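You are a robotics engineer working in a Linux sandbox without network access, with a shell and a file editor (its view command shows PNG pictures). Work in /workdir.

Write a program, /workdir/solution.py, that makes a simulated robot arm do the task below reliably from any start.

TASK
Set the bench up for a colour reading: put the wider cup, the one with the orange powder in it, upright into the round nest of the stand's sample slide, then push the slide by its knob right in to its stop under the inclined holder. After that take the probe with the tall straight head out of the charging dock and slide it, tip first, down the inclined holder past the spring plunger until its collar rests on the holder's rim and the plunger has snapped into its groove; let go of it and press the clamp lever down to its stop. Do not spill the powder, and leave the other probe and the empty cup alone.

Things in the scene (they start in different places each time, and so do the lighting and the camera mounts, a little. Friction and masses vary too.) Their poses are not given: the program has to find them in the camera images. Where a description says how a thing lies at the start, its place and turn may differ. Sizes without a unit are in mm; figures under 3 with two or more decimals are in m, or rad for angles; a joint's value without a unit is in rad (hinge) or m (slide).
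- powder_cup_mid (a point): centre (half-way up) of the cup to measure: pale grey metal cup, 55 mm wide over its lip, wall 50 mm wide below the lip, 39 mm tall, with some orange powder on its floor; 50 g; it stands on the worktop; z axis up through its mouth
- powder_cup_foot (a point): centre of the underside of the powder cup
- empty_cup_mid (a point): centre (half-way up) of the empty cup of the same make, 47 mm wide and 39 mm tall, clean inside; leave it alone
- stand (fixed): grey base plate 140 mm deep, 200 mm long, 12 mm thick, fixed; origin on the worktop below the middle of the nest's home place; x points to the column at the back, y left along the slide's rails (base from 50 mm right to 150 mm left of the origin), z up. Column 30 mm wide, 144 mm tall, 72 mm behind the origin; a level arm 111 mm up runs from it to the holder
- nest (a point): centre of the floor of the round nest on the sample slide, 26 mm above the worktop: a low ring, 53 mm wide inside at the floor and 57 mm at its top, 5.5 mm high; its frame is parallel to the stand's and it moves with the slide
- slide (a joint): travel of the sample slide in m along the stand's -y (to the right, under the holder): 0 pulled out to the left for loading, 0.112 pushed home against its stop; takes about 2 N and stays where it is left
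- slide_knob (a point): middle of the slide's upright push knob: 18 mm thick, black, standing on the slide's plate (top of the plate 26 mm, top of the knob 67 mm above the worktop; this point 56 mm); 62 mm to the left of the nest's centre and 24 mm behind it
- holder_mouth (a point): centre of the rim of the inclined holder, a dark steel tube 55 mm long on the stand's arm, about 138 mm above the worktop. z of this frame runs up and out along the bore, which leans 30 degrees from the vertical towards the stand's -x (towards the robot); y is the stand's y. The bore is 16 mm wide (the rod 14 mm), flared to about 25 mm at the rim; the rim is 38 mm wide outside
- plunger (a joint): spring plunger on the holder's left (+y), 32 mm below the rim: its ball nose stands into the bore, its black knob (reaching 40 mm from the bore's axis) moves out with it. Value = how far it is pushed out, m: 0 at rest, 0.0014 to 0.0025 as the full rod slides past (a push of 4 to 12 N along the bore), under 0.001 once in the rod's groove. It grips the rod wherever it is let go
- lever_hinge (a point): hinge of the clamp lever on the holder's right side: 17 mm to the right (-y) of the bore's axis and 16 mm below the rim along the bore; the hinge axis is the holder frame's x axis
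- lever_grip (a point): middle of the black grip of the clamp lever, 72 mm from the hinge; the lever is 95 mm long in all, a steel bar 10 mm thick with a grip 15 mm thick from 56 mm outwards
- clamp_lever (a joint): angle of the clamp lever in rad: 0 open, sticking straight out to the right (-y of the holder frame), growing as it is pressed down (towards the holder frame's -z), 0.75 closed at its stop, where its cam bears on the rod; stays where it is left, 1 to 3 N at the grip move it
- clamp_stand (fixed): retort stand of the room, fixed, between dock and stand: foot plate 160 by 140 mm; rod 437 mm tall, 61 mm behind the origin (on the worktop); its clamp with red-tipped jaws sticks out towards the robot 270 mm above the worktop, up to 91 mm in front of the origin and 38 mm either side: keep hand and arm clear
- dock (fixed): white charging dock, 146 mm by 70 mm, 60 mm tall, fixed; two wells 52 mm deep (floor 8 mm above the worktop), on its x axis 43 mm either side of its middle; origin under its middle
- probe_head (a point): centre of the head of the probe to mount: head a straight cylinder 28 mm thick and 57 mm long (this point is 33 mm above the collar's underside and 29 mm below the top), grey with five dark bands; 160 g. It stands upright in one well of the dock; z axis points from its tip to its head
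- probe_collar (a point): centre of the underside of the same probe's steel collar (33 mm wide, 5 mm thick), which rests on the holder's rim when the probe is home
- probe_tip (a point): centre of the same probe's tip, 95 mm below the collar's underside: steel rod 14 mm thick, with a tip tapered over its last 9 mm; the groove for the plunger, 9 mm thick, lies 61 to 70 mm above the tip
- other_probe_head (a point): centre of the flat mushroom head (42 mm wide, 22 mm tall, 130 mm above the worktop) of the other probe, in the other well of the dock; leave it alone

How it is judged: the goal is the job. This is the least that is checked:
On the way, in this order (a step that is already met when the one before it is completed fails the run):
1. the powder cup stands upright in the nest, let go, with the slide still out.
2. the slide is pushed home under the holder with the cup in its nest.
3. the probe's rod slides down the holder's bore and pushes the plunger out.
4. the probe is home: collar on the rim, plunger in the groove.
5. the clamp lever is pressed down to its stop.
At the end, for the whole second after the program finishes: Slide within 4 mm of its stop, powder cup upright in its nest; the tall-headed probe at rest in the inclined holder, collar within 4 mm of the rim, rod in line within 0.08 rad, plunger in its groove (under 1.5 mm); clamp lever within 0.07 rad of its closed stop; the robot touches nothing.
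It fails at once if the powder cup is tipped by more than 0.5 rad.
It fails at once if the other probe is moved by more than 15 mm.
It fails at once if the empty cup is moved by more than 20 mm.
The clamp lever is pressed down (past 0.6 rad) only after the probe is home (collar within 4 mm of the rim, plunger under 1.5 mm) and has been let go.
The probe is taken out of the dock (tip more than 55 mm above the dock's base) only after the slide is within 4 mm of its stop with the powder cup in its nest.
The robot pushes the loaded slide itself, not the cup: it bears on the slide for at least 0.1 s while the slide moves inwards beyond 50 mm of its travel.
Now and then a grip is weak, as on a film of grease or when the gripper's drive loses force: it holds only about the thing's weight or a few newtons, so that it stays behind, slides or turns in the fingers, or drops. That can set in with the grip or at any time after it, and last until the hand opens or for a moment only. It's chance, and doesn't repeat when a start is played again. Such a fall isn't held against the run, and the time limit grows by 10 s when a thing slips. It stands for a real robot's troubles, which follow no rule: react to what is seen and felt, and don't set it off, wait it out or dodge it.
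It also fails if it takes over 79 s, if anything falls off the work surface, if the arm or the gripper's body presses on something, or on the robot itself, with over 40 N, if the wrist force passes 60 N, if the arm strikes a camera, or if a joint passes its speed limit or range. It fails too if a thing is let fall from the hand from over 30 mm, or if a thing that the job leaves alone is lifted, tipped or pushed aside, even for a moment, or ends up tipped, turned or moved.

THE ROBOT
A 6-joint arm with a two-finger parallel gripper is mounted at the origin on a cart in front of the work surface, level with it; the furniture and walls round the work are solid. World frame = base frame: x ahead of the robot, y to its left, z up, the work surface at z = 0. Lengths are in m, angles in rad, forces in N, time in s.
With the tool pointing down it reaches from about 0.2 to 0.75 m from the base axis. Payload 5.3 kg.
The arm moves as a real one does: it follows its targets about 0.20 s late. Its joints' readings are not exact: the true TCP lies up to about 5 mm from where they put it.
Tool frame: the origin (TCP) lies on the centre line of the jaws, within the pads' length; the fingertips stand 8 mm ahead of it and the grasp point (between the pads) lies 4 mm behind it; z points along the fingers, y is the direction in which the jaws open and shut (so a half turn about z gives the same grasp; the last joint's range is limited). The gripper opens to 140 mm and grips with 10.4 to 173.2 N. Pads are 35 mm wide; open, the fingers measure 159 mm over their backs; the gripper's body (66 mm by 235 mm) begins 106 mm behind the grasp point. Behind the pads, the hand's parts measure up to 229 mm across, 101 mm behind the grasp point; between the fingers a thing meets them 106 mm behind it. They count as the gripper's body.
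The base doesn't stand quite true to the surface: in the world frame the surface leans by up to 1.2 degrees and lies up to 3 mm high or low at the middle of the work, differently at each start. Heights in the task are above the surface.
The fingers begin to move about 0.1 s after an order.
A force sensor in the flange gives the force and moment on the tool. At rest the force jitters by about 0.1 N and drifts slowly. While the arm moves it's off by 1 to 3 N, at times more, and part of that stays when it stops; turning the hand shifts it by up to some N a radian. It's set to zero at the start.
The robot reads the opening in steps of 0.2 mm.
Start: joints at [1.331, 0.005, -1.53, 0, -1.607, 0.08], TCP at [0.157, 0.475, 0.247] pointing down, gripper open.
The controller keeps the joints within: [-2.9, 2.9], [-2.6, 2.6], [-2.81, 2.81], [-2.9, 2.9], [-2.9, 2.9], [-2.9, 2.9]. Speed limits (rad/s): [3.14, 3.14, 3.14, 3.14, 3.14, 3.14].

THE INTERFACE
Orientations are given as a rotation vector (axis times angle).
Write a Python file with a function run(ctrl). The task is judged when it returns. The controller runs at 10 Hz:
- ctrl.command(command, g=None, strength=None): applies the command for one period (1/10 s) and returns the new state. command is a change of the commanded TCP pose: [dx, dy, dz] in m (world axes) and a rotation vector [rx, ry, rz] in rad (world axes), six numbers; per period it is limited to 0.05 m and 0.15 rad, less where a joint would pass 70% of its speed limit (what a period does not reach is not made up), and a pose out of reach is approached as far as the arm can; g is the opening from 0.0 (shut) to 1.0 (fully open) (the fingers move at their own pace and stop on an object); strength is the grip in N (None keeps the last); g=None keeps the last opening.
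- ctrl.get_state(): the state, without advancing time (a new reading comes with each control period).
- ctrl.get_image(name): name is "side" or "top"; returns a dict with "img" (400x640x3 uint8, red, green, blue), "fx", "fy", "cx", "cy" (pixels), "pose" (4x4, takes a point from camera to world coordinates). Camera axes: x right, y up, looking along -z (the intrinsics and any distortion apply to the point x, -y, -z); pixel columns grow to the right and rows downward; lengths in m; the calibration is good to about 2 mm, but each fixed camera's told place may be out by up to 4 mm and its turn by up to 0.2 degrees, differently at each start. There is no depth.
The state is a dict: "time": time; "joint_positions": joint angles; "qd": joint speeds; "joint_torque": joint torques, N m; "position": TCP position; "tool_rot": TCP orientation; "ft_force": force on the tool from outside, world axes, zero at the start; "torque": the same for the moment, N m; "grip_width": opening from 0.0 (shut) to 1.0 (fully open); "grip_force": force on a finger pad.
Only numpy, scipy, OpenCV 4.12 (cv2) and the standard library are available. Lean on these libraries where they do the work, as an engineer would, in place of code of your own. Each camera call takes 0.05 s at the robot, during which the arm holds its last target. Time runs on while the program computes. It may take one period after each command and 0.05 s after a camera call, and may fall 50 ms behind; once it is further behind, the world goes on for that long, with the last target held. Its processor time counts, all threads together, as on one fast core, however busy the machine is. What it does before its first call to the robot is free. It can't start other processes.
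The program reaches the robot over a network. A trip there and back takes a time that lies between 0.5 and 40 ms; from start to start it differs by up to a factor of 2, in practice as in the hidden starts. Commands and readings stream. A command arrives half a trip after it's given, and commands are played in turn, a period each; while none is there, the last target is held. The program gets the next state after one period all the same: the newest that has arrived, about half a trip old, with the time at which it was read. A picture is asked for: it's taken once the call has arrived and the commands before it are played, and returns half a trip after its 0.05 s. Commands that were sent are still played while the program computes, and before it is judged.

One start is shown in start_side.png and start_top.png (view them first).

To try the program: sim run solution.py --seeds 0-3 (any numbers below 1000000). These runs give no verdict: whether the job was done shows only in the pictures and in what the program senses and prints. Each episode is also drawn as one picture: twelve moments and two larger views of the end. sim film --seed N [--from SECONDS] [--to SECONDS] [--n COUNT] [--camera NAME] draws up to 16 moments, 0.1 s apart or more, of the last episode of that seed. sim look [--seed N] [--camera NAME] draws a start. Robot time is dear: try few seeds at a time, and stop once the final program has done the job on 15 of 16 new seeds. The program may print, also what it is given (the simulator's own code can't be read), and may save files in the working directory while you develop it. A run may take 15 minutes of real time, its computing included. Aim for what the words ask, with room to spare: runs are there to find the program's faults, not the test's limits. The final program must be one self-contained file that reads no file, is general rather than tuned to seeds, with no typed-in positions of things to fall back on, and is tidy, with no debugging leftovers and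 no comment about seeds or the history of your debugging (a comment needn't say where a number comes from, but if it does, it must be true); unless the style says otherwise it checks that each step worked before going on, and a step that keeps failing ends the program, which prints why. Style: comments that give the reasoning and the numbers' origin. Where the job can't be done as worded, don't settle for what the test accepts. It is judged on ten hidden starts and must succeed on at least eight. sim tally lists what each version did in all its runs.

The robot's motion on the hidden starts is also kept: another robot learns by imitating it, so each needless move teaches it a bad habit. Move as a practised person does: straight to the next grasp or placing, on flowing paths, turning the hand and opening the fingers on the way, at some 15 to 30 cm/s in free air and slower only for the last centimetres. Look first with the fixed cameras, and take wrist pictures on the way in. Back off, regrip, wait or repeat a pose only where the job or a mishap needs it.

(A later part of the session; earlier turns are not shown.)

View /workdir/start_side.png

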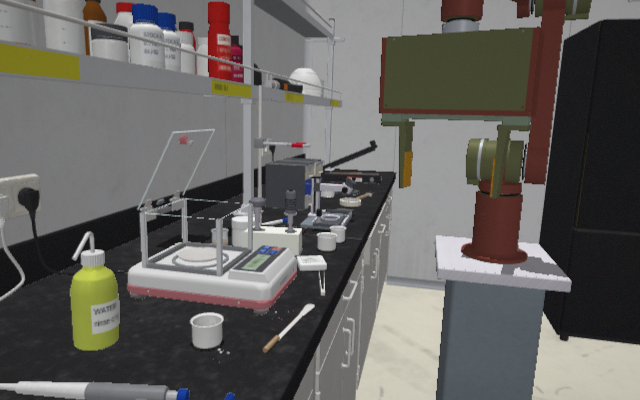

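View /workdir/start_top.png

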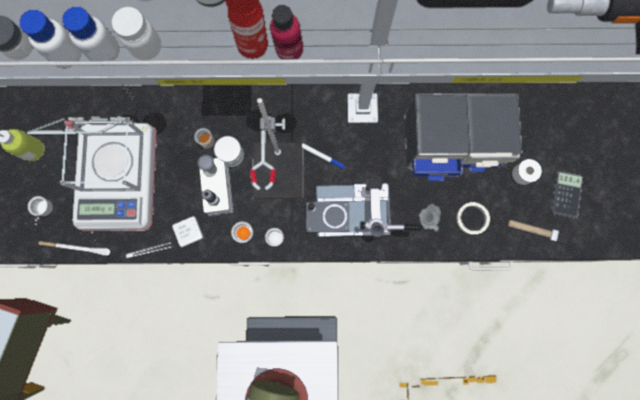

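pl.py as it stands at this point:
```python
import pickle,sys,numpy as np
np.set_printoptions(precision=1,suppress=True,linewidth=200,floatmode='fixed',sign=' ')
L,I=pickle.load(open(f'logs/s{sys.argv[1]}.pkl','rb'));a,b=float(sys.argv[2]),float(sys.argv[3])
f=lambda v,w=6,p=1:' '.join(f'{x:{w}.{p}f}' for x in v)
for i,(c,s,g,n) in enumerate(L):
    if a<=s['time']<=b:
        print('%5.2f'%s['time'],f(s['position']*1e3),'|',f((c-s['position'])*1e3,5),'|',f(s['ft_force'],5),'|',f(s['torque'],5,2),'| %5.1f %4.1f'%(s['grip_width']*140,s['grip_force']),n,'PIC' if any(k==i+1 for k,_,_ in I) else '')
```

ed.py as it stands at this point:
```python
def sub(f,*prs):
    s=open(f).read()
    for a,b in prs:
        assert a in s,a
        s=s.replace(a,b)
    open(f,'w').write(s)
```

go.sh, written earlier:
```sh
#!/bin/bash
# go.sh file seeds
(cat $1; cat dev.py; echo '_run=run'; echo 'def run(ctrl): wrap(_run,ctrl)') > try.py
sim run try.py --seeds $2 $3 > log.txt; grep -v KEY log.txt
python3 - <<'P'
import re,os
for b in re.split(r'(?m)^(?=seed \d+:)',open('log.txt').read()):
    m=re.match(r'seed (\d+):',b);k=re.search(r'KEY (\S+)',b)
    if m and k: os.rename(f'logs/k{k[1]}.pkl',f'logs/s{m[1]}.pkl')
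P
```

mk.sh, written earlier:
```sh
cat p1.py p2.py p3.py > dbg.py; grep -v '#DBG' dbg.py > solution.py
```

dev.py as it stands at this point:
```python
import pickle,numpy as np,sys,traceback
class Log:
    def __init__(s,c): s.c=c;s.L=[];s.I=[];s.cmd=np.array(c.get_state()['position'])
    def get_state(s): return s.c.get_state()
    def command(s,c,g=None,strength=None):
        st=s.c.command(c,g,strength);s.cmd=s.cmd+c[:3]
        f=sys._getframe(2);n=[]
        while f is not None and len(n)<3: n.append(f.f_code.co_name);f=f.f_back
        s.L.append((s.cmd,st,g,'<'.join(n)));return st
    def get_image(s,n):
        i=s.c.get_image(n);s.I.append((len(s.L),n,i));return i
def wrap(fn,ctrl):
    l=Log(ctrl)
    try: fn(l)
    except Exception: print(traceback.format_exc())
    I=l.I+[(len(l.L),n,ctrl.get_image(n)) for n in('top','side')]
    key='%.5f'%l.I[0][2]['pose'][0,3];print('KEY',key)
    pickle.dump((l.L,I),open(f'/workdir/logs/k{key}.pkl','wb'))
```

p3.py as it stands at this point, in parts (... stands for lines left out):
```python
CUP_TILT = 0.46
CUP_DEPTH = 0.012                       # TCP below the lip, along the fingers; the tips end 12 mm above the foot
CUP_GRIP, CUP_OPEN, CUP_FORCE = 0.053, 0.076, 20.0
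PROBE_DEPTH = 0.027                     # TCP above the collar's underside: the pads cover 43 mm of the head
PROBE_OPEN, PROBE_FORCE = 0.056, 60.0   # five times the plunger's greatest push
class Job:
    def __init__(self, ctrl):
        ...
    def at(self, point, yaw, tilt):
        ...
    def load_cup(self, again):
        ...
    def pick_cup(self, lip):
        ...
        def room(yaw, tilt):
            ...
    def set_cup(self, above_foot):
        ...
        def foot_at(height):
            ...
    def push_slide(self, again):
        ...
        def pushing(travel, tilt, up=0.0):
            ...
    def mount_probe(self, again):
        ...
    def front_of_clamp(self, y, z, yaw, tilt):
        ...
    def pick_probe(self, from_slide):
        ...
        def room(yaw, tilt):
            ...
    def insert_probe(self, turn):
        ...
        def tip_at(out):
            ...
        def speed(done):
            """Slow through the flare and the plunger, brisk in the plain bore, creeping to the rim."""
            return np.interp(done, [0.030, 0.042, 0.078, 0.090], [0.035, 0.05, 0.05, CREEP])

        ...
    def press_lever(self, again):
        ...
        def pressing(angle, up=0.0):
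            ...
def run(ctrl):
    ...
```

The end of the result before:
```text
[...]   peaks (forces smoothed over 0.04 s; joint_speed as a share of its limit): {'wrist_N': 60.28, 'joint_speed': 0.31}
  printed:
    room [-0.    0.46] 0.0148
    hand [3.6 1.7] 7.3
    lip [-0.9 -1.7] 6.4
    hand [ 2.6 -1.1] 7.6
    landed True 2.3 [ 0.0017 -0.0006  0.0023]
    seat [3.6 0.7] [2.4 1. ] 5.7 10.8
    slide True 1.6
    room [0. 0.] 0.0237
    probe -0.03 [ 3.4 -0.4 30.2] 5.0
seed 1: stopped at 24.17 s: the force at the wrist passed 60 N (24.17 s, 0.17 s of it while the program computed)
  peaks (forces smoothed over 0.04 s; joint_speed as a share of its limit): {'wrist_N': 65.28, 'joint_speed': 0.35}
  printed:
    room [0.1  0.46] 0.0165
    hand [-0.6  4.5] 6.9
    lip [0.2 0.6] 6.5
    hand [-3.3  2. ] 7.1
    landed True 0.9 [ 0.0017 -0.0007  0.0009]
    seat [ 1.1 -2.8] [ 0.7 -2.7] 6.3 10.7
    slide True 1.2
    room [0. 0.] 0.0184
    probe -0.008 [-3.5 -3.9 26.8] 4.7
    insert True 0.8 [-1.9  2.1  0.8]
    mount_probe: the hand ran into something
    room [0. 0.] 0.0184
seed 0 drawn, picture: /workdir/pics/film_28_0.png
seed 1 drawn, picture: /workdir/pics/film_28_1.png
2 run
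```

```bash
cd /workdir; python3 pl.py 1 15.3 25 | cut -c1-130;  python3 pl.py 0 20 25 | cut -c1-130;python3 pl.py 0 7 9.5 | cut -c1-130
```

View /workdir/pics/film_28_1.png

```text
20.06  485.7 -230.8  152.0 |   8.4  -1.5 -15.7 |   5.6  -5.4   3.1 | -0.25  0.83 -0.13 |  76.0  0.0 go<pick_cup<load_cup 
20.16  488.8 -232.4  147.1 |   8.4  -1.5 -15.8 |   5.3  -5.7   4.0 | -0.31  0.82 -0.11 |  76.0  0.0 go<pick_cup<load_cup 
20.26  492.0 -234.0  142.2 |   8.4  -1.4 -15.9 |   5.2  -4.4   4.0 | -0.36  0.82 -0.11 |  76.0  0.0 go<pick_cup<load_cup 
20.36  495.1 -235.6  137.2 |   8.3  -1.4 -16.0 |   3.9  -4.1   3.4 | -0.43  0.80 -0.10 |  76.0  0.0 go<pick_cup<load_cup 
20.46  498.3 -237.2  132.3 |   8.3  -1.3 -16.0 |   4.0  -3.2   3.7 | -0.47  0.78 -0.10 |  76.0  0.0 go<pick_cup<load_cup 
20.56  501.5 -238.9  127.4 |   8.2  -1.2 -16.1 |   4.1  -2.7   3.6 | -0.51  0.76 -0.09 |  76.0  0.0 go<pick_cup<load_cup 
20.66  504.6 -240.5  122.5 |   8.2  -1.2 -16.2 |   3.9  -2.8   3.2 | -0.55  0.73 -0.09 |  76.0  0.0 go<pick_cup<load_cup 
20.76  507.8 -242.1  117.6 |   7.7  -0.9 -15.5 |   2.8  -2.2   2.9 | -0.62  0.71 -0.05 |  76.0  0.0 go<pick_cup<load_cup 
20.86  510.8 -243.7  112.8 |   6.0   0.0 -12.9 |   3.3  -2.4   3.8 | -0.69  0.65 -0.05 |  76.0  0.0 go<pick_cup<load_cup 
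20.96  513.4 -244.8  108.8 |   4.2   0.8 -10.1 |   3.3  -2.0   3.7 | -0.72  0.61 -0.07 |  76.0  0.0 go<pick_cup<load_cup PIC
21.16  516.5 -245.8  103.8 |   1.1   1.8  -5.1 |   2.6  -1.6   3.8 | -0.76  0.58 -0.05 |  76.0  0.0 look<pick_cup<load_cup 
21.26  516.6 -245.7  101.8 |   1.2   3.7  -5.8 |   2.7  -1.4   4.0 | -0.74  0.59 -0.05 |  76.0  0.0 go<pick_cup<load_cup 
21.36  516.7 -245.2  100.0 |   2.0   8.6 -11.2 |   2.1  -1.0   3.8 | -0.76  0.63 -0.03 |  76.0  0.0 go<pick_cup<load_cup 
21.46  517.3 -243.7   99.1 |   3.0  12.0 -18.5 |   1.3  -1.4   5.7 | -0.71  0.59 -0.01 |  76.0  0.0 go<pick_cup<load_cup 
21.56  518.8 -240.0   93.8 |   4.1  11.9 -22.0 |   1.8  -1.6   4.0 | -0.79  0.56 -0.07 |  76.0  0.0 go<pick_cup<load_cup 
21.66  520.4 -235.2   85.3 |   5.1  10.4 -22.1 |   1.8  -0.7   3.6 | -0.76  0.59 -0.03 |  76.0  0.0 go<pick_cup<load_cup 
21.76  522.5 -230.4   76.0 |   5.6   8.8 -21.0 |   2.3  -0.6   4.3 | -0.74  0.59 -0.03 |  76.0  0.0 go<pick_cup<load_cup 
21.86  524.9 -226.2   67.1 |   4.1   5.8 -15.0 |   2.6  -1.8   4.0 | -0.77  0.59 -0.04 |  76.0  0.0 go<pick_cup<load_cup 
21.96  526.9 -222.9   59.7 |   2.1   2.5  -7.6 |   2.6  -0.3   3.0 | -0.77  0.59 -0.03 |  76.0  0.0 pick_cup<load_cup<run 
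22.06  528.1 -221.1   55.4 |   0.9   0.7  -3.4 |   2.2  -1.1   3.5 | -0.78  0.59 -0.03 |  76.0  0.0 grip<pick_cup<load_cup 
22.16  528.7 -220.5   53.7 |   0.3   0.0  -1.6 |   2.0  -1.1   3.4 | -0.77  0.58 -0.04 |  67.8  0.0 grip<pick_cup<load_cup 
22.26  529.0 -220.3   53.3 |  -0.1  -0.1  -1.2 |   1.0  -1.5   8.2 | -0.40  0.58  0.04 |  52.3 18.7 grip<pick_cup<load_cup 
22.36  529.3 -220.3   53.3 |  -0.3  -0.1  -1.2 |   0.9  -0.7   8.0 | -0.33  0.62  0.07 |  52.3 18.7 grip<pick_cup<load_cup 
22.46  529.4 -220.3   53.3 |  -0.5  -0.1   2.2 |   1.2  -0.6   7.8 | -0.28  0.61  0.08 |  52.3 18.6 go<set_cup<load_cup 
22.56  529.4 -220.3   53.3 |  -0.5  -0.1  12.4 |   1.2  -1.3   8.0 | -0.31  0.61  0.07 |  52.3 18.6 go<set_cup<load_cup 
22.66  529.4 -220.3   53.3 |  -0.5  -0.2  29.2 |   3.6  -3.4   6.4 | -0.85  0.19 -0.21 |  52.3 18.9 go<set_cup<load_cup 
22.76  527.2 -217.3   58.5 |   1.7  -3.4  40.2 |   1.0  -0.6   1.0 | -0.86  0.78  0.03 |  52.3 19.1 go<set_cup<load_cup 
22.86  528.5 -217.3   73.5 |   0.4  -3.7  31.3 |   3.6  -0.6   2.3 | -0.83  0.59 -0.04 |  52.3 19.1 go<set_cup<load_cup 
22.96  530.7 -219.5   89.3 |  -1.9  -1.8  15.8 |   3.6  -3.0   3.2 | -0.99  0.37 -0.21 |  52.3 19.1 go<set_cup<load_cup 
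23.06  530.5 -218.7  100.4 |  -1.8  -3.0   4.7 |   2.1  -2.0   4.7 | -0.70  0.64 -0.04 |  52.3 19.1 go<set_cup<load_cup 
23.16  530.6 -219.0  104.4 |  -2.0  -3.2   0.7 |   2.7  -1.7   3.1 | -0.73  0.70 -0.07 |  52.3 19.1 go<set_cup<load_cup 
23.26  530.4 -219.2  105.8 |  -1.9  -3.5  -0.7 |   3.5  -2.6   3.0 | -0.67  0.75 -0.08 |  52.3 19.1 go<set_cup<load_cup 
23.36  530.3 -219.4  106.2 |  -1.8  -3.7  -1.1 |   4.4  -2.9   2.6 | -0.62  0.81 -0.08 |  52.3 19.1 go<set_cup<load_cup 
23.46  530.0 -219.8  106.3 |  -1.7  -3.8  -1.1 |   4.7  -3.7   3.0 | -0.52  0.83 -0.10 |  52.3 19.1 go<set_cup<load_cup 
23.56  529.7 -220.2  106.1 |  -1.5  -3.8  -1.0 |   5.9  -4.2   2.5 | -0.45  0.87 -0.13 |  52.3 19.1 go<set_cup<load_cup 
23.66  529.3 -220.6  105.8 |  -1.2  -3.8  -0.7 |   4.9  -5.1   2.3 | -0.37  0.85 -0.13 |  52.3 19.1 go<set_cup<load_cup 
23.76  528.9 -221.1  105.5 |  -0.8  -3.6  -0.4 |   5.8  -5.0   2.9 | -0.27  0.87 -0.14 |  52.3 19.1 go<set_cup<load_cup 
23.86  528.4 -221.7  105.3 |  -0.3  -3.3  -2.9 |   6.2  -5.8   2.7 | -0.19  0.88 -0.16 |  52.3 19.1 go<set_cup<load_cup 
23.96  528.3 -222.2  104.7 |  -0.2  -2.8 -14.0 |   6.9  -6.1   3.3 | -0.09  0.86 -0.14 |  52.3 19.1 go<set_cup<load_cup 
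24.06  528.5 -222.9  101.2 |  -0.5  -2.2 -20.7 |   5.8  -6.8   3.4 | -0.07  0.81 -0.17 |  52.3 19.1 go<set_cup<load_cup 
24.16  528.7 -223.0   94.1 |  -0.7  -2.1 -17.0 |   5.9  -7.2   3.3 | -0.03  0.88 -0.17 |  52.3 19.1 go<set_cup<load_cup PIC
24.36  529.6 -224.2   85.0 |  -1.6  -0.9  -7.9 |   5.7  -7.6   3.3 | -0.04  0.87 -0.17 |  52.3 19.1 look<set_cup<load_cup 
24.46  529.2 -224.6   82.0 |  -0.5  -1.8  -6.8 |   5.4  -8.0   3.2 | -0.01  0.89 -0.16 |  52.3 19.1 go<set_cup<load_cup 
24.56  529.1 -225.0   79.7 |   0.9  -4.0  -8.4 |   5.6  -7.2   3.8 | -0.00  0.88 -0.15 |  52.3 19.1 go<set_cup<load_cup 
24.66  529.7 -225.6   76.8 |   1.3  -5.2 -10.0 |   5.6  -7.0   4.0 | -0.01  0.85 -0.18 |  52.3 19.1 go<set_cup<load_cup 
24.76  530.4 -226.9   72.9 |   0.7  -4.1 -10.5 |   5.2  -7.2   3.0 |  0.00  0.88 -0.16 |  52.3 19.1 go<set_cup<load_cup 
24.86  531.0 -229.2   68.9 |   0.1  -1.9  -8.8 |   6.6  -7.9   3.4 | -0.09  0.84 -0.19 |  52.3 19.1 go<set_cup<load_cup 
24.96  531.2 -229.7   64.7 |  -0.0  -1.4  -6.1 |   5.7  -7.4   3.0 | -0.01  0.88 -0.17 |  52.3 19.1 feel<set_cup<load_cup 
 7.00  514.3 -211.8  103.7 |  11.9 -23.8 -13.7 |   6.3  -8.8   3.9 | -0.11  0.75 -0.20 |  52.1 20.0 go<set_cup<load_cup 
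 7.10  518.6 -223.0   99.9 |   7.7 -12.7 -19.5 |   6.4  -8.4   4.5 | -0.13  0.75 -0.23 |  52.1 20.0 go<set_cup<load_cup 
 7.20  520.9 -229.5   92.2 |   5.4  -6.2 -15.1 |   6.1  -8.3   3.2 | -0.11  0.81 -0.20 |  52.1 20.0 go<set_cup<load_cup PIC
 7.39  525.1 -234.5   82.6 |   1.2  -1.2  -5.5 |   5.9  -7.8   3.4 | -0.03  0.87 -0.18 |  52.1 20.0 look<set_cup<load_cup 
 7.49  526.4 -235.3   80.8 |   0.3   1.0  -6.7 |   5.8  -7.6   3.3 | -0.02  0.88 -0.17 |  52.1 20.0 go<set_cup<load_cup 
 7.59  527.6 -235.8   79.9 |  -0.2   3.6 -11.1 |   5.8  -7.3   3.0 |  0.01  0.89 -0.15 |  52.1 20.0 go<set_cup<load_cup 
 7.69  528.3 -236.6   77.7 |  -0.8   5.0 -14.5 |   6.3  -7.4   4.1 | -0.02  0.80 -0.18 |  52.1 20.0 go<set_cup<load_cup 
 7.79  527.6 -235.9   72.3 |  -0.1   4.3 -12.2 |   6.1  -7.4   3.3 | -0.03  0.87 -0.18 |  52.1 20.0 go<set_cup<load_cup 
 7.89  527.3 -234.3   66.8 |   0.3   2.7  -8.2 |   6.4  -7.5   3.3 | -0.01  0.89 -0.19 |  52.1 20.0 feel<set_cup<load_cup 
 7.99  527.3 -233.1   62.8 |   0.3   1.5  -5.7 |   5.5  -8.3   3.0 | -0.02  0.89 -0.16 |  52.1 20.0 feel<set_cup<load_cup 
 8.09  527.4 -232.3   60.3 |   0.1   0.7  -4.7 |   6.0  -7.4   3.5 | -0.03  0.86 -0.17 |  52.1 20.0 feel<set_cup<load_cup 
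 8.19  527.6 -231.9   58.4 |  -0.0   0.3  -4.3 |   6.1  -7.6   3.6 | -0.03  0.87 -0.18 |  52.1 20.0 feel<set_cup<load_cup 
 8.29  527.7 -231.6   56.7 |  -0.1  -0.0  -4.1 |   6.0  -7.9   3.3 | -0.04  0.87 -0.17 |  52.1 20.0 feel<set_cup<load_cup 
 8.39  527.7 -231.4   55.2 |  -0.2  -0.2  -4.1 |   5.7  -8.2   3.8 | -0.03  0.87 -0.16 |  52.1 20.0 feel<set_cup<load_cup 
 8.49  527.7 -231.3   53.6 |  -0.2  -0.3  -4.0 |   6.1  -7.9   3.5 | -0.03  0.85 -0.17 |  52.1 20.0 feel<set_cup<load_cup 
 8.59  527.7 -231.3   52.1 |  -0.2  -0.3  -4.0 |   6.0  -7.8   3.2 | -0.03  0.86 -0.17 |  52.1 20.0 feel<set_cup<load_cup 
 8.69  528.6 -231.7   51.6 |  -1.0   0.1  -5.0 |   4.0  -7.2  12.2 |  0.13  0.24 -0.10 |  52.1 19.5 feel<set_cup<load_cup 
 8.79  529.6 -232.3   51.5 |  -2.1   0.7   0.1 |   3.8  -6.9  16.9 |  0.17 -0.16 -0.08 |  52.1 19.3 feel<set_cup<load_cup 
 8.89  529.9 -232.4   51.5 |  -2.3   0.8   0.1 |   3.1  -6.7  16.6 |  0.18 -0.06 -0.07 |  52.1 19.3 release<set_cup<load_cup 
 8.99  529.6 -232.2   51.2 |  -2.1   0.6   0.4 |   6.0  -8.3   4.6 | -0.09  0.75 -0.20 |  60.5  0.0 release<set_cup<load_cup 
 9.09  529.6 -232.2   51.2 |  -3.5   0.8   3.5 |   5.3  -7.6   3.6 | -0.01  0.85 -0.17 |  68.9  0.0 go<set_cup<load_cup 
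 9.19  527.9 -231.1   50.3 |  -6.4   0.4  13.5 |   6.6  -8.9   3.4 | -0.08  0.77 -0.21 |  69.8  0.0 go<set_cup<load_cup 
 9.29  525.6 -229.2   52.6 | -11.4  -0.4  25.9 |   7.0  -8.4   1.6 | -0.08  0.83 -0.20 |  70.0  0.0 go<set_cup<load_cup 
 9.39  522.3 -226.6   61.0 | -15.4  -1.9  32.2 |   6.1  -7.3   2.5 |  0.00  0.79 -0.14 |  70.0  0.0 go<set_cup<load_cup 
 9.49  516.3 -225.9   73.1 | -13.9  -1.9  29.1 |   5.6  -7.9   3.5 | -0.07  0.79 -0.17 |  70.0  0.0 go<set_cup<load_cup
```

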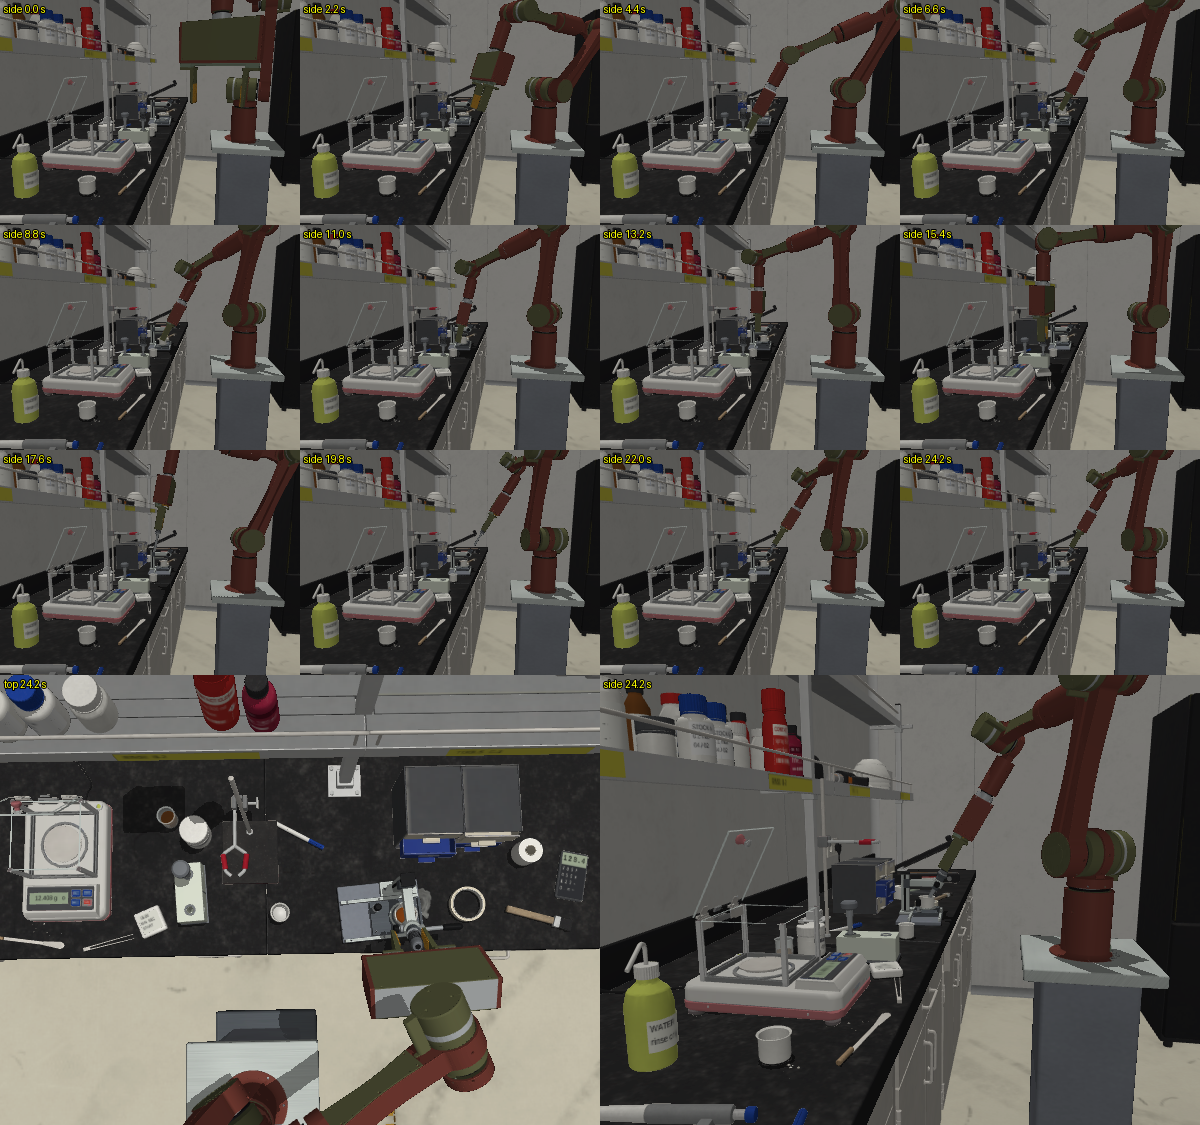

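```bash
cd /workdir; cat > dev.py <<'E'
import pickle,numpy as np,sys,traceback
class Log:
    def __init__(s,c): s.c=c;s.n=0;s.f=None;s.cmd=np.array(c.get_state()['position'])
    def get_state(s): return s.c.get_state()
    def put(s,x): pickle.dump(x,s.f);s.f.flush()
    def command(s,c,g=None,strength=None):
        st=s.c.command(c,g,strength);s.cmd=s.cmd+c[:3];s.n+=1
        f=sys._getframe(2);n=[]
        while f is not None and len(n)<2: n.append(f.f_code.co_name);f=f.f_back
        s.put(('L',(s.cmd,st,g,'<'.join(n))));return st
    def get_image(s,n):
        i=s.c.get_image(n)
        if s.f is None:
            key='%.5f'%i['pose'][0,3];print('KEY',key);s.f=open(f'/workdir/logs/k{key}.pkl','wb')
        s.put(('I',(s.n,n,i)));return i
def wrap(fn,ctrl):
    l=Log(ctrl)
    try: fn(l)
    except Exception: print(traceback.format_exc())
    l.get_image('top');l.get_image('side')
E
python3 - <<'E'
from ed import sub
sub('go.sh',("    if m and k: os.rename(f'logs/k{k[1]}.pkl',f'logs/s{m[1]}.pkl')","""    if m and k:
        import pickle
        D={'L':[],'I':[]};f=open(f'logs/k{k[1]}.pkl','rb')
        try:
            while 1: a,x=pickle.load(f);D[a].append(x)
        except Exception: pass
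        pickle.dump((D['L'],D['I']),open(f'logs/s{m[1]}.pkl','wb'));os.remove(f.name)"""))
sub('p3.py',('[0.030, 0.042, 0.078, 0.090], [0.035, 0.05, 0.05, CREEP]','[0.030, 0.042, 0.070, 0.088], [0.035, 0.05, 0.05, 0.008]'))
E
sh mk.sh; ./go.sh dbg.py 1; python3 pl.py 1 14.5 30 | cut -c1-130
```

```text
seed 1: stopped at 26.78 s: the force at the wrist passed 60 N (26.78 s, 0.13 s of it while the program computed)
  peaks (forces smoothed over 0.04 s; joint_speed as a share of its limit): {'wrist_N': 66.41, 'joint_speed': 0.35}
  printed:
    room [0.1  0.46] 0.0165
    hand [-0.6  4.6] 7.1
    lip [0.3 0.5] 6.5
    hand [-3.3  2.2] 6.9
    landed True 0.9 [ 0.0018 -0.0007  0.0009]
    seat [ 1.1 -2.8] [ 0.7 -2.7] 6.2 10.8
    slide True 1.1
    room [0. 0.] 0.0184
    probe -0.188 [-1.6 -1.3 30.8] 3.7
    probe -0.106 [-2.8 -1.5 30.5] 5.0
    probe -0.058 [-4.6 -2.1 29.5] 4.8
    insert True -0.3 [-1.7 -1.1 -0.3]
    mount_probe: the hand ran into something
    room [0. 0.] 0.0184
seed 1 drawn, picture: /workdir/pics/film_29_1.png
1 run
14.55  454.9  110.5  224.4 |  12.7  29.9 -21.5 |  -6.0   1.4   0.8 |  0.16 -0.03 -0.03 |  56.0  0.0 go<pick_probe 
14.65  458.9  124.4  218.2 |   8.8  16.2 -28.0 |  -6.1   0.4   1.5 |  0.15  0.01 -0.04 |  56.0  0.0 go<pick_probe 
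14.75  465.5  134.1  209.5 |   2.2   6.5 -31.2 |  -5.0   0.6   1.3 |  0.14 -0.06 -0.03 |  56.0  0.0 go<pick_probe 
14.85  468.6  138.6  198.0 |  -0.9   2.0 -31.5 |  -6.0   0.7   1.6 |  0.05  0.01 -0.02 |  56.0  0.0 go<pick_probe 
14.95  468.8  140.0  184.5 |  -1.1   0.6 -29.9 |  -6.4  -0.4  -0.2 |  0.01  0.02 -0.04 |  56.0  0.0 go<pick_probe 
15.05  468.5  140.5  171.3 |  -0.8   0.2 -28.5 |  -6.4   0.5   0.4 |  0.00  0.04 -0.02 |  56.0  0.0 go<pick_probe 
15.15  468.3  140.6  158.7 |  -0.6   0.0 -25.9 |  -6.4  -0.6  -0.2 |  0.00  0.03 -0.03 |  56.0  0.0 go<pick_probe 
15.25  468.1  140.7  147.0 |  -0.4  -0.0 -17.6 |  -6.2   0.2  -0.8 | -0.01  0.04 -0.03 |  56.0  0.0 go<pick_probe 
15.35  467.8  140.6  138.0 |  -0.2   0.0  -8.7 |  -5.7  -0.3  -0.3 | -0.01  0.03 -0.04 |  56.0  0.0 pick_probe<mount_probe 
15.45  467.8  140.7  133.1 |  -0.1  -0.0  -3.8 |  -6.2  -0.4  -0.1 | -0.01  0.05 -0.01 |  56.0  0.0 grip<pick_probe 
15.55  467.9  140.7  131.2 |  -0.2  -0.1  -1.9 |  -6.3  -0.1  -0.0 |  0.02  0.04 -0.05 |  45.9  0.0 grip<pick_probe 
15.65  468.1  140.8  130.6 |  -0.4  -0.1  -1.2 |  -5.3  -2.4   2.3 | -0.50 -0.22 -0.04 |  26.8 59.9 grip<pick_probe 
15.75  468.2  140.8  130.5 |  -0.5  -0.2  -1.2 |  -6.3  -1.8   4.2 | -0.59 -0.08 -0.03 |  26.8 59.9 grip<pick_probe 
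15.85  468.0  140.8  130.3 |  -0.4  -0.1   2.4 |  -6.6  -2.0   2.4 | -0.77  0.07 -0.01 |  27.2 26.1 go<insert_probe 
15.95  468.0  140.7  130.2 |  -0.3  -0.1  12.5 |  -6.5  -2.3   1.5 | -0.69  0.02 -0.03 |  27.2 22.0 go<insert_probe 
16.05  467.5  140.6  130.7 |   0.2   0.1  25.6 |  -6.2  -1.3  -3.9 | -0.48 -0.01 -0.02 |  27.2 21.9 go<insert_probe 
16.15  466.1  140.1  137.2 |   1.5   0.6  32.5 |  -6.3  -0.5  -3.1 | -0.17  0.03 -0.02 |  27.2 21.9 go<insert_probe 
16.25  466.6  140.2  149.1 |   1.1   0.4  28.6 |  -6.5  -0.0  -2.9 | -0.13  0.06 -0.04 |  27.2 21.9 go<insert_probe 
16.35  467.5  140.6  162.1 |   0.2   0.1  18.3 |  -6.7  -1.1  -1.3 | -0.26  0.06 -0.02 |  27.2 21.9 go<insert_probe 
16.45  468.0  140.8  171.8 |  -0.3  -0.1  15.8 |  -6.0  -0.5  -1.8 | -0.30  0.07 -0.03 |  27.2 21.9 go<insert_probe 
16.55  468.0  140.8  179.1 |  -0.3  -0.1  22.5 |  -6.5   0.2  -2.7 | -0.01  0.04 -0.03 |  27.2 21.9 go<insert_probe 
16.65  467.8  140.7  188.1 |  -0.5  -0.9  34.1 |  -6.2  -0.0  -3.0 |  0.01  0.06 -0.03 |  27.2 21.9 go<insert_probe 
16.75  467.8  140.7  201.7 |  -3.1  -7.5  43.9 |  -6.4   0.5  -2.6 |  0.01  0.02 -0.03 |  27.2 21.9 go<insert_probe 
16.85  466.7  140.3  220.0 |  -7.7 -20.8  44.8 |  -4.8   0.5  -3.0 |  0.03 -0.04 -0.02 |  27.2 21.9 go<insert_probe 
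16.95  463.6  136.0  239.9 | -12.2 -35.1  37.8 |  -5.8   2.0  -0.6 |  0.27  0.03 -0.03 |  27.2 21.9 go<insert_probe 
17.05  459.9  124.1  259.5 | -16.9 -46.2  27.2 |  -6.4   1.3  -2.8 |  0.11  0.22 -0.02 |  27.2 21.9 go<insert_probe 
17.15  455.6  107.5  277.2 | -20.5 -54.7  12.6 |  -5.0   2.3  -0.8 |  0.13  0.16 -0.01 |  27.2 21.9 go<insert_probe 
17.25  447.4   85.9  287.7 | -19.6 -58.7   2.1 |  -6.2   1.0  -1.5 |  0.08  0.24 -0.02 |  27.2 21.9 go<insert_probe 
17.35  437.0   61.3  292.7 | -16.5 -59.7  -3.0 |  -7.5  -0.1  -2.7 | -0.01  0.48 -0.03 |  27.2 21.9 go<insert_probe 
17.45  429.6   35.4  294.9 | -16.5 -59.5  -5.3 |  -6.7   1.2  -0.8 |  0.06  0.43 -0.01 |  27.2 21.9 go<insert_probe 
17.55  422.6    7.4  296.0 | -16.8 -57.1  -6.5 |  -6.1   0.6  -2.9 | -0.07  0.48 -0.04 |  27.2 21.9 go<insert_probe 
17.65  415.1  -18.6  296.2 | -16.7 -56.8  -6.8 |  -7.4  -0.3  -2.2 |  0.00  0.58 -0.03 |  27.2 21.9 go<insert_probe 
17.75  407.6  -43.9  296.0 | -16.5 -57.1  -6.7 |  -7.1   0.8  -1.4 |  0.01  0.63 -0.02 |  27.2 21.9 go<insert_probe 
17.85  400.0  -69.4  295.7 | -16.4 -57.3  -6.5 |  -6.0   0.5  -2.2 |  0.00  0.69 -0.02 |  27.2 21.9 go<insert_probe 
17.95  392.5  -94.8  295.4 | -16.2 -57.6  -6.3 |  -6.8   0.6  -3.0 | -0.00  0.74 -0.01 |  27.2 21.9 go<insert_probe 
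18.05  385.0 -120.1  295.1 | -16.1 -57.9  -6.1 |  -6.3   0.9  -2.4 | -0.01  0.81 -0.03 |  27.2 21.9 go<insert_probe 
18.15  377.6 -145.2  294.8 | -16.0 -58.4  -5.9 |  -6.7   0.8  -2.7 | -0.00  0.86 -0.02 |  27.2 21.9 go<insert_probe 
18.25  370.1 -170.3  295.1 | -15.9 -59.0  -6.3 |  -6.0   0.0  -1.7 | -0.05  0.86 -0.03 |  26.8 60.0 go<insert_probe 
18.35  361.7 -194.6  294.3 | -14.8 -60.3  -5.6 |  -6.5   0.6  -1.5 | -0.05  0.93 -0.02 |  26.8 60.0 go<insert_probe 
18.45  353.4 -218.7  292.0 | -13.9 -61.9  -3.4 |  -7.8   0.9  -2.9 | -0.01  1.07 -0.01 |  26.8 60.0 go<insert_probe 
18.55  346.6 -243.8  291.9 | -14.5 -62.4  -3.4 |  -7.8   0.3  -2.1 | -0.04  1.11 -0.03 |  26.8 60.0 go<insert_probe 
18.65  340.4 -269.9  292.3 | -15.5 -61.5  -3.8 |  -7.3   0.5  -3.5 | -0.02  1.15 -0.01 |  26.8 60.0 go<insert_probe 
18.75  334.4 -296.7  292.8 | -15.4 -55.3  -4.4 |  -7.5  -0.3  -1.8 | -0.09  1.22 -0.02 |  26.8 60.0 go<insert_probe 
18.85  327.9 -321.3  292.9 | -13.0 -44.9  -4.6 |  -6.8   0.2  -2.8 | -0.14  1.29 -0.07 |  26.8 60.0 go<insert_probe 
18.95  321.8 -341.7  292.8 |  -8.3 -34.1  -6.8 |  -7.3  -1.0  -3.7 | -0.18  1.36 -0.09 |  26.8 60.0 go<insert_probe 
19.05  317.3 -357.6  292.0 |   0.1 -19.6 -13.9 |  -8.3  -0.9  -3.2 | -0.20  1.40 -0.10 |  26.8 60.0 go<insert_probe 
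19.15  315.4 -366.2  288.6 |   3.7 -10.9 -13.3 |  -8.2  -2.2  -3.3 | -0.24  1.39 -0.11 |  26.8 60.0 go<insert_probe PIC
19.43  319.0 -375.8  280.3 |   0.1  -1.3  -5.0 |  -7.1  -0.4  -3.4 | -0.12  1.39 -0.03 |  26.8 60.0 look<insert_probe 
19.52  319.4 -377.2  279.5 |  -0.3   0.0  -4.0 |  -7.4  -0.6  -3.8 | -0.07  1.38 -0.02 |  26.8 60.0 go<insert_probe 
19.62  319.3 -377.5  278.4 |  -0.3   0.1  -2.2 |  -7.4  -0.3  -3.1 | -0.08  1.35 -0.02 |  26.8 60.0 go<insert_probe 
19.73  319.1 -377.4  276.9 |  -0.2  -0.3   0.4 |  -7.3  -0.0  -3.1 | -0.07  1.37 -0.03 |  26.8 60.0 go<insert_probe 
19.82  319.1 -377.6  275.4 |  -0.3  -0.5   3.0 |  -6.7  -0.4  -3.3 | -0.09  1.48 -0.02 |  26.8 60.0 go<insert_probe 
19.93  319.3 -378.9  274.7 |  -0.6   0.6   4.4 |  -7.7  -0.3  -4.5 | -0.12  1.60 -0.03 |  26.8 60.0 go<insert_probe 
20.02  319.6 -381.0  275.0 |  -0.9   2.6   4.3 |  -8.2   0.0  -4.8 | -0.14  1.71 -0.04 |  26.8 60.0 go<insert_probe PIC
20.29  318.9 -380.4  277.5 |  -0.3   2.0   1.9 |  -7.8  -0.2  -5.0 | -0.12  1.81 -0.04 |  26.8 60.0 look<insert_probe 
20.39  318.9 -379.6  278.6 |  -0.0   1.2   0.8 |  -7.6  -0.5  -4.5 | -0.13  1.80 -0.03 |  26.8 60.0 go<insert_probe 
20.49  318.9 -379.2  279.3 |   0.4   0.7   0.2 |  -8.1  -0.6  -4.5 | -0.12  1.82 -0.04 |  26.8 60.0 go<insert_probe 
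20.59  320.2 -376.9  278.6 |  -0.4  -1.7   1.0 |  -7.2  -1.0  -5.0 | -0.09  1.75 -0.00 |  26.8 60.0 go<insert_probe 
20.69  318.9 -375.4  277.3 |   1.0  -3.1   2.4 |  -8.0  -0.9  -4.3 | -0.11  1.78 -0.02 |  26.8 60.0 go<insert_probe PIC
20.97  319.7 -376.4  279.9 |   0.2  -2.2  -0.3 |  -7.2  -0.4  -4.0 | -0.14  1.60 -0.05 |  26.8 60.0 look<insert_probe 
21.07  320.0 -377.0  280.4 |   1.3  -1.5  -2.6 |  -7.8  -0.3  -3.9 | -0.12  1.62 -0.03 |  26.8 60.0 go<insert_probe 
21.17  320.5 -377.5  280.1 |   4.1  -0.9  -7.3 |  -8.0  -0.3  -4.0 | -0.12  1.65 -0.03 |  26.8 60.0 go<insert_probe 
21.27  322.1 -377.9  278.9 |   6.1  -0.3 -11.1 |  -7.8  -0.0  -4.2 | -0.10  1.64 -0.03 |  26.8 60.0 go<insert_probe 
21.37  324.7 -378.5  276.9 |   7.1   0.4 -14.5 |  -7.9  -0.3  -3.0 | -0.08  1.54 -0.02 |  26.8 60.0 go<insert_probe 
21.47  328.1 -379.3  273.4 |   7.3   1.5 -16.9 |  -8.0  -0.3  -3.6 | -0.08  1.55 -0.02 |  26.8 60.0 go<insert_probe 
21.57  331.8 -380.0  268.7 |   6.2   2.4 -17.0 |  -7.8  -1.3  -2.7 | -0.11  1.48 -0.05 |  26.8 60.0 go<insert_probe 
21.67  335.0 -379.1  261.9 |   4.5   1.6 -12.5 |  -7.6  -0.5  -3.3 | -0.10  1.52 -0.04 |  26.8 60.0 go<insert_probe 
21.77  337.4 -378.2  256.1 |   3.8   0.9  -9.7 |  -7.3  -0.5  -3.4 | -0.09  1.52 -0.03 |  26.8 60.0 feel<insert_probe 
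21.87  339.3 -377.7  251.7 |   3.6   0.5  -8.4 |  -8.0  -0.9  -3.0 | -0.09  1.51 -0.03 |  26.8 60.0 feel<insert_probe 
21.97  341.0 -377.4  248.1 |   3.7   0.4  -7.8 |  -8.1  -0.5  -3.8 | -0.09  1.51 -0.03 |  26.8 60.0 feel<insert_probe 
22.07  342.7 -377.1  244.8 |   3.7   0.3  -7.5 |  -6.8  -0.4  -3.4 | -0.10  1.51 -0.03 |  26.8 60.0 feel<insert_probe 
22.17  344.4 -376.9  241.6 |   3.8   0.2  -7.4 |  -7.4  -0.1  -3.3 | -0.11  1.51 -0.03 |  26.8 60.0 feel<insert_probe 
22.27  346.0 -376.8  238.5 |   3.8   0.2  -7.3 |  -7.0  -0.5  -3.5 | -0.09  1.51 -0.03 |  26.8 60.0 feel<insert_probe 
22.37  347.7 -376.6  235.4 |   3.9   0.2  -7.2 |  -7.9  -0.2  -3.2 | -0.10  1.51 -0.02 |  26.8 60.0 feel<insert_probe 
22.47  349.4 -376.5  232.3 |   4.0   0.2  -7.2 |  -7.8  -0.5  -3.0 | -0.10  1.52 -0.04 |  26.8 60.0 feel<insert_probe 
22.57  351.0 -376.3  229.3 |   4.1   0.2  -7.1 |  -7.6  -0.1  -3.3 | -0.11  1.49 -0.02 |  26.8 60.0 feel<insert_probe 
22.67  352.7 -376.2  226.2 |   4.2   0.3  -7.2 |  -7.6  -0.7  -3.2 | -0.09  1.52 -0.03 |  26.8 60.0 feel<insert_probe 
22.77  354.4 -376.1  223.0 |   4.6   0.3  -7.7 |  -7.6  -0.4  -2.9 | -0.09  1.51 -0.03 |  26.8 60.0 feel<insert_probe 
22.87  356.1 -376.0  219.7 |   5.2   0.4  -8.4 |  -7.4  -0.3  -3.1 | -0.09  1.50 -0.04 |  26.8 60.0 feel<insert_probe 
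22.97  358.1 -376.6  216.5 |   5.7   1.3  -9.5 |  -9.1  -1.7   0.5 | -0.46  1.32 -0.28 |  26.8 60.0 feel<insert_probe 
23.07  360.1 -376.4  212.5 |   6.2   1.2  -9.9 |  -9.3  -1.4   0.3 | -0.58  1.26 -0.33 |  26.8 60.0 feel<insert_probe 
23.17  362.3 -376.2  208.3 |   6.6   1.1  -9.9 |  -8.4  -2.3  -0.3 | -0.56  1.25 -0.32 |  26.8 60.0 feel<insert_probe 
23.27  364.6 -376.0  203.8 |   6.8   0.9  -9.7 |  -8.5  -2.3  -1.1 | -0.68  1.25 -0.42 |  26.8 60.0 feel<insert_probe 
23.37  367.5 -375.5  199.7 |   6.5   0.5 -10.0 | -13.9  -1.3   5.4 | -0.20  1.65 -0.08 |  26.8 60.0 feel<insert_probe 
23.47  370.2 -375.2  195.4 |   6.2   0.4 -10.0 | -10.9  -2.2   0.6 | -0.52  1.80 -0.27 |  26.8 60.0 feel<insert_probe 
23.57  372.8 -375.0  190.9 |   5.5   0.3  -9.1 | -11.8  -2.1  -0.1 | -0.55  1.94 -0.30 |  26.8 60.0 feel<insert_probe 
23.67  375.3 -374.8  186.8 |   4.5   0.1  -7.8 | -11.7  -2.7  -0.2 | -0.61  2.05 -0.33 |  26.8 60.0 feel<insert_probe 
23.77  377.4 -374.7  183.2 |   3.5  -0.1  -6.3 | -11.3  -2.6  -0.6 | -0.61  2.16 -0.33 |  26.8 60.0 feel<insert_probe 
23.87  379.0 -374.6  180.3 |   2.6  -0.3  -5.1 | -11.9  -2.3  -0.8 | -0.58  2.22 -0.30 |  26.8 60.0 feel<insert_probe 
23.97  380.3 -374.5  178.0 |   1.9  -0.5  -4.1 | -11.4  -1.6  -0.7 | -0.54  2.26 -0.26 |  26.8 60.0 feel<insert_probe 
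24.07  381.3 -374.5  176.2 |   1.3  -0.6  -3.3 | -11.8  -2.0  -1.4 | -0.46  2.29 -0.21 |  26.8 60.0 feel<insert_probe 
24.17  382.0 -374.5  174.7 |   0.8  -0.6  -2.7 | -12.0  -1.4  -1.1 | -0.38  2.27 -0.17 |  26.8 60.0 feel<insert_probe 
24.27  382.5 -374.5  173.6 |   0.5  -0.7  -2.4 | -11.8  -1.5  -1.0 | -0.27  2.26 -0.10 |  26.8 60.0 feel<insert_probe 
24.37  382.8 -374.6  172.7 |   0.4  -0.7  -2.3 | -11.3  -0.9  -1.3 | -0.16  2.23 -0.03 |  26.8 60.0 feel<insert_probe 
24.47  383.1 -374.6  171.9 |   0.3  -0.6  -2.2 | -11.6  -0.6  -0.9 | -0.05  2.17  0.04 |  26.8 60.0 feel<insert_probe 
24.57  383.4 -374.6  171.0 |   0.3  -0.6  -2.2 | -10.9  -0.4  -1.9 | -0.00  2.11  0.06 |  26.8 60.0 feel<insert_probe 
24.67  383.7 -374.6  170.2 |   0.3  -0.5  -2.1 | -10.3  -0.0  -2.1 |  0.05  2.05  0.10 |  26.8 60.0 feel<insert_probe 
24.77  384.0 -374.5  169.4 |   0.3  -0.5  -2.1 |  -9.9   0.0  -2.0 |  0.11  1.98  0.14 |  26.8 60.0 feel<insert_probe 
24.87  384.2 -374.5  168.7 |   0.3  -0.4  -2.1 |  -9.7   0.4  -2.4 |  0.15  1.93  0.17 |  26.8 60.0 feel<insert_probe 
24.97  384.5 -374.4  167.9 |   0.3  -0.4  -2.0 |  -8.9   0.4  -3.4 |  0.17  1.89  0.15 |  26.8 60.0 feel<insert_probe 
25.07  384.8 -374.4  167.2 |   0.4  -0.3  -2.0 |  -8.7   0.3  -3.2 |  0.20  1.84  0.18 |  26.8 60.0 feel<insert_probe 
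25.17  385.1 -374.4  166.6 |   0.5  -0.2  -2.2 |  -9.7   0.9  -1.1 |  0.32  1.78  0.25 |  26.8 60.0 feel<insert_probe 
25.27  385.3 -374.5  166.2 |   0.6   0.0  -2.5 | -14.0   1.5   4.9 |  0.65  1.92  0.45 |  26.8 60.0 feel<insert_probe 
25.37  385.4 -374.5  166.1 |   0.7   0.4  -3.2 | -20.1   3.3  12.0 |  1.17  2.16  0.80 |  26.8 60.1 feel<insert_probe 
25.47  385.5 -374.6  166.1 |   0.9   0.9  -4.0 | -26.0   5.2  20.5 |  1.70  2.23  1.12 |  26.8 60.1 feel<insert_probe 
25.57  385.5 -374.6  166.1 |  -1.6   0.7   0.3 | -30.6   7.0  28.8 |  2.18  2.10  1.44 |  26.8 60.1 feel<insert_probe 
25.67  385.5 -374.6  166.1 |  -1.6   0.7   0.3 | -30.3   7.0  28.8 |  2.19  2.10  1.42 |  26.8 60.1 feel<insert_probe 
25.77  385.5 -374.6  166.1 |  -1.6   0.7   0.3 | -30.4   7.1  28.9 |  2.19  2.10  1.42 |  26.8 60.1 release<insert_probe 
25.87  385.6 -374.3  165.6 |  -1.7   0.3   0.8 |  -7.7   0.7  -2.8 | -0.04  1.32  0.02 |  37.0  0.0 release<insert_probe 
25.97  385.6 -374.2  165.5 |  -1.7   0.2   0.9 |  -7.6  -0.0  -1.9 | -0.10  1.29 -0.03 |  53.4  0.0 release<insert_probe 
26.07  385.6 -374.1  165.4 |  -3.1   0.1   3.4 |  -7.6  -0.1  -2.0 | -0.08  1.29 -0.04 |  55.6  0.0 go<insert_probe 
26.17  385.6 -374.1  165.4 |  -0.1  -0.5   0.6 |  -7.6  -0.2  -2.0 | -0.08  1.29 -0.03 |  56.0  0.0 go<insert_probe 
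26.27  385.6 -374.1  165.4 |  -0.1  -0.5   0.6 |  -7.4  -0.3  -2.0 | -0.09  1.30 -0.03 |  56.0  0.0 release<mount_probe 
26.37  385.6 -374.1  165.4 |   1.0   5.9   1.3 |  -7.5  -0.1  -1.8 | -0.07  1.28 -0.01 |  56.0  0.0 go<pick_probe 
26.47  386.4 -373.4  166.8 |   1.2  12.0   0.6 |  -8.3  -1.2  -2.6 | -0.19  1.32 -0.10 |  56.0  0.0 go<pick_probe 
26.57  387.7 -368.5  168.2 |   2.5  23.6   1.0 |  -7.7  -1.7  -2.8 | -0.18  1.29 -0.11 |  56.0  0.0 go<pick_probe 
26.67  388.0 -358.7  168.5 |   5.8  36.4   3.0 | -10.8  -7.1  -0.2 | -1.41  1.50 -0.85 |  56.0  2.4 go<pick_probe
```

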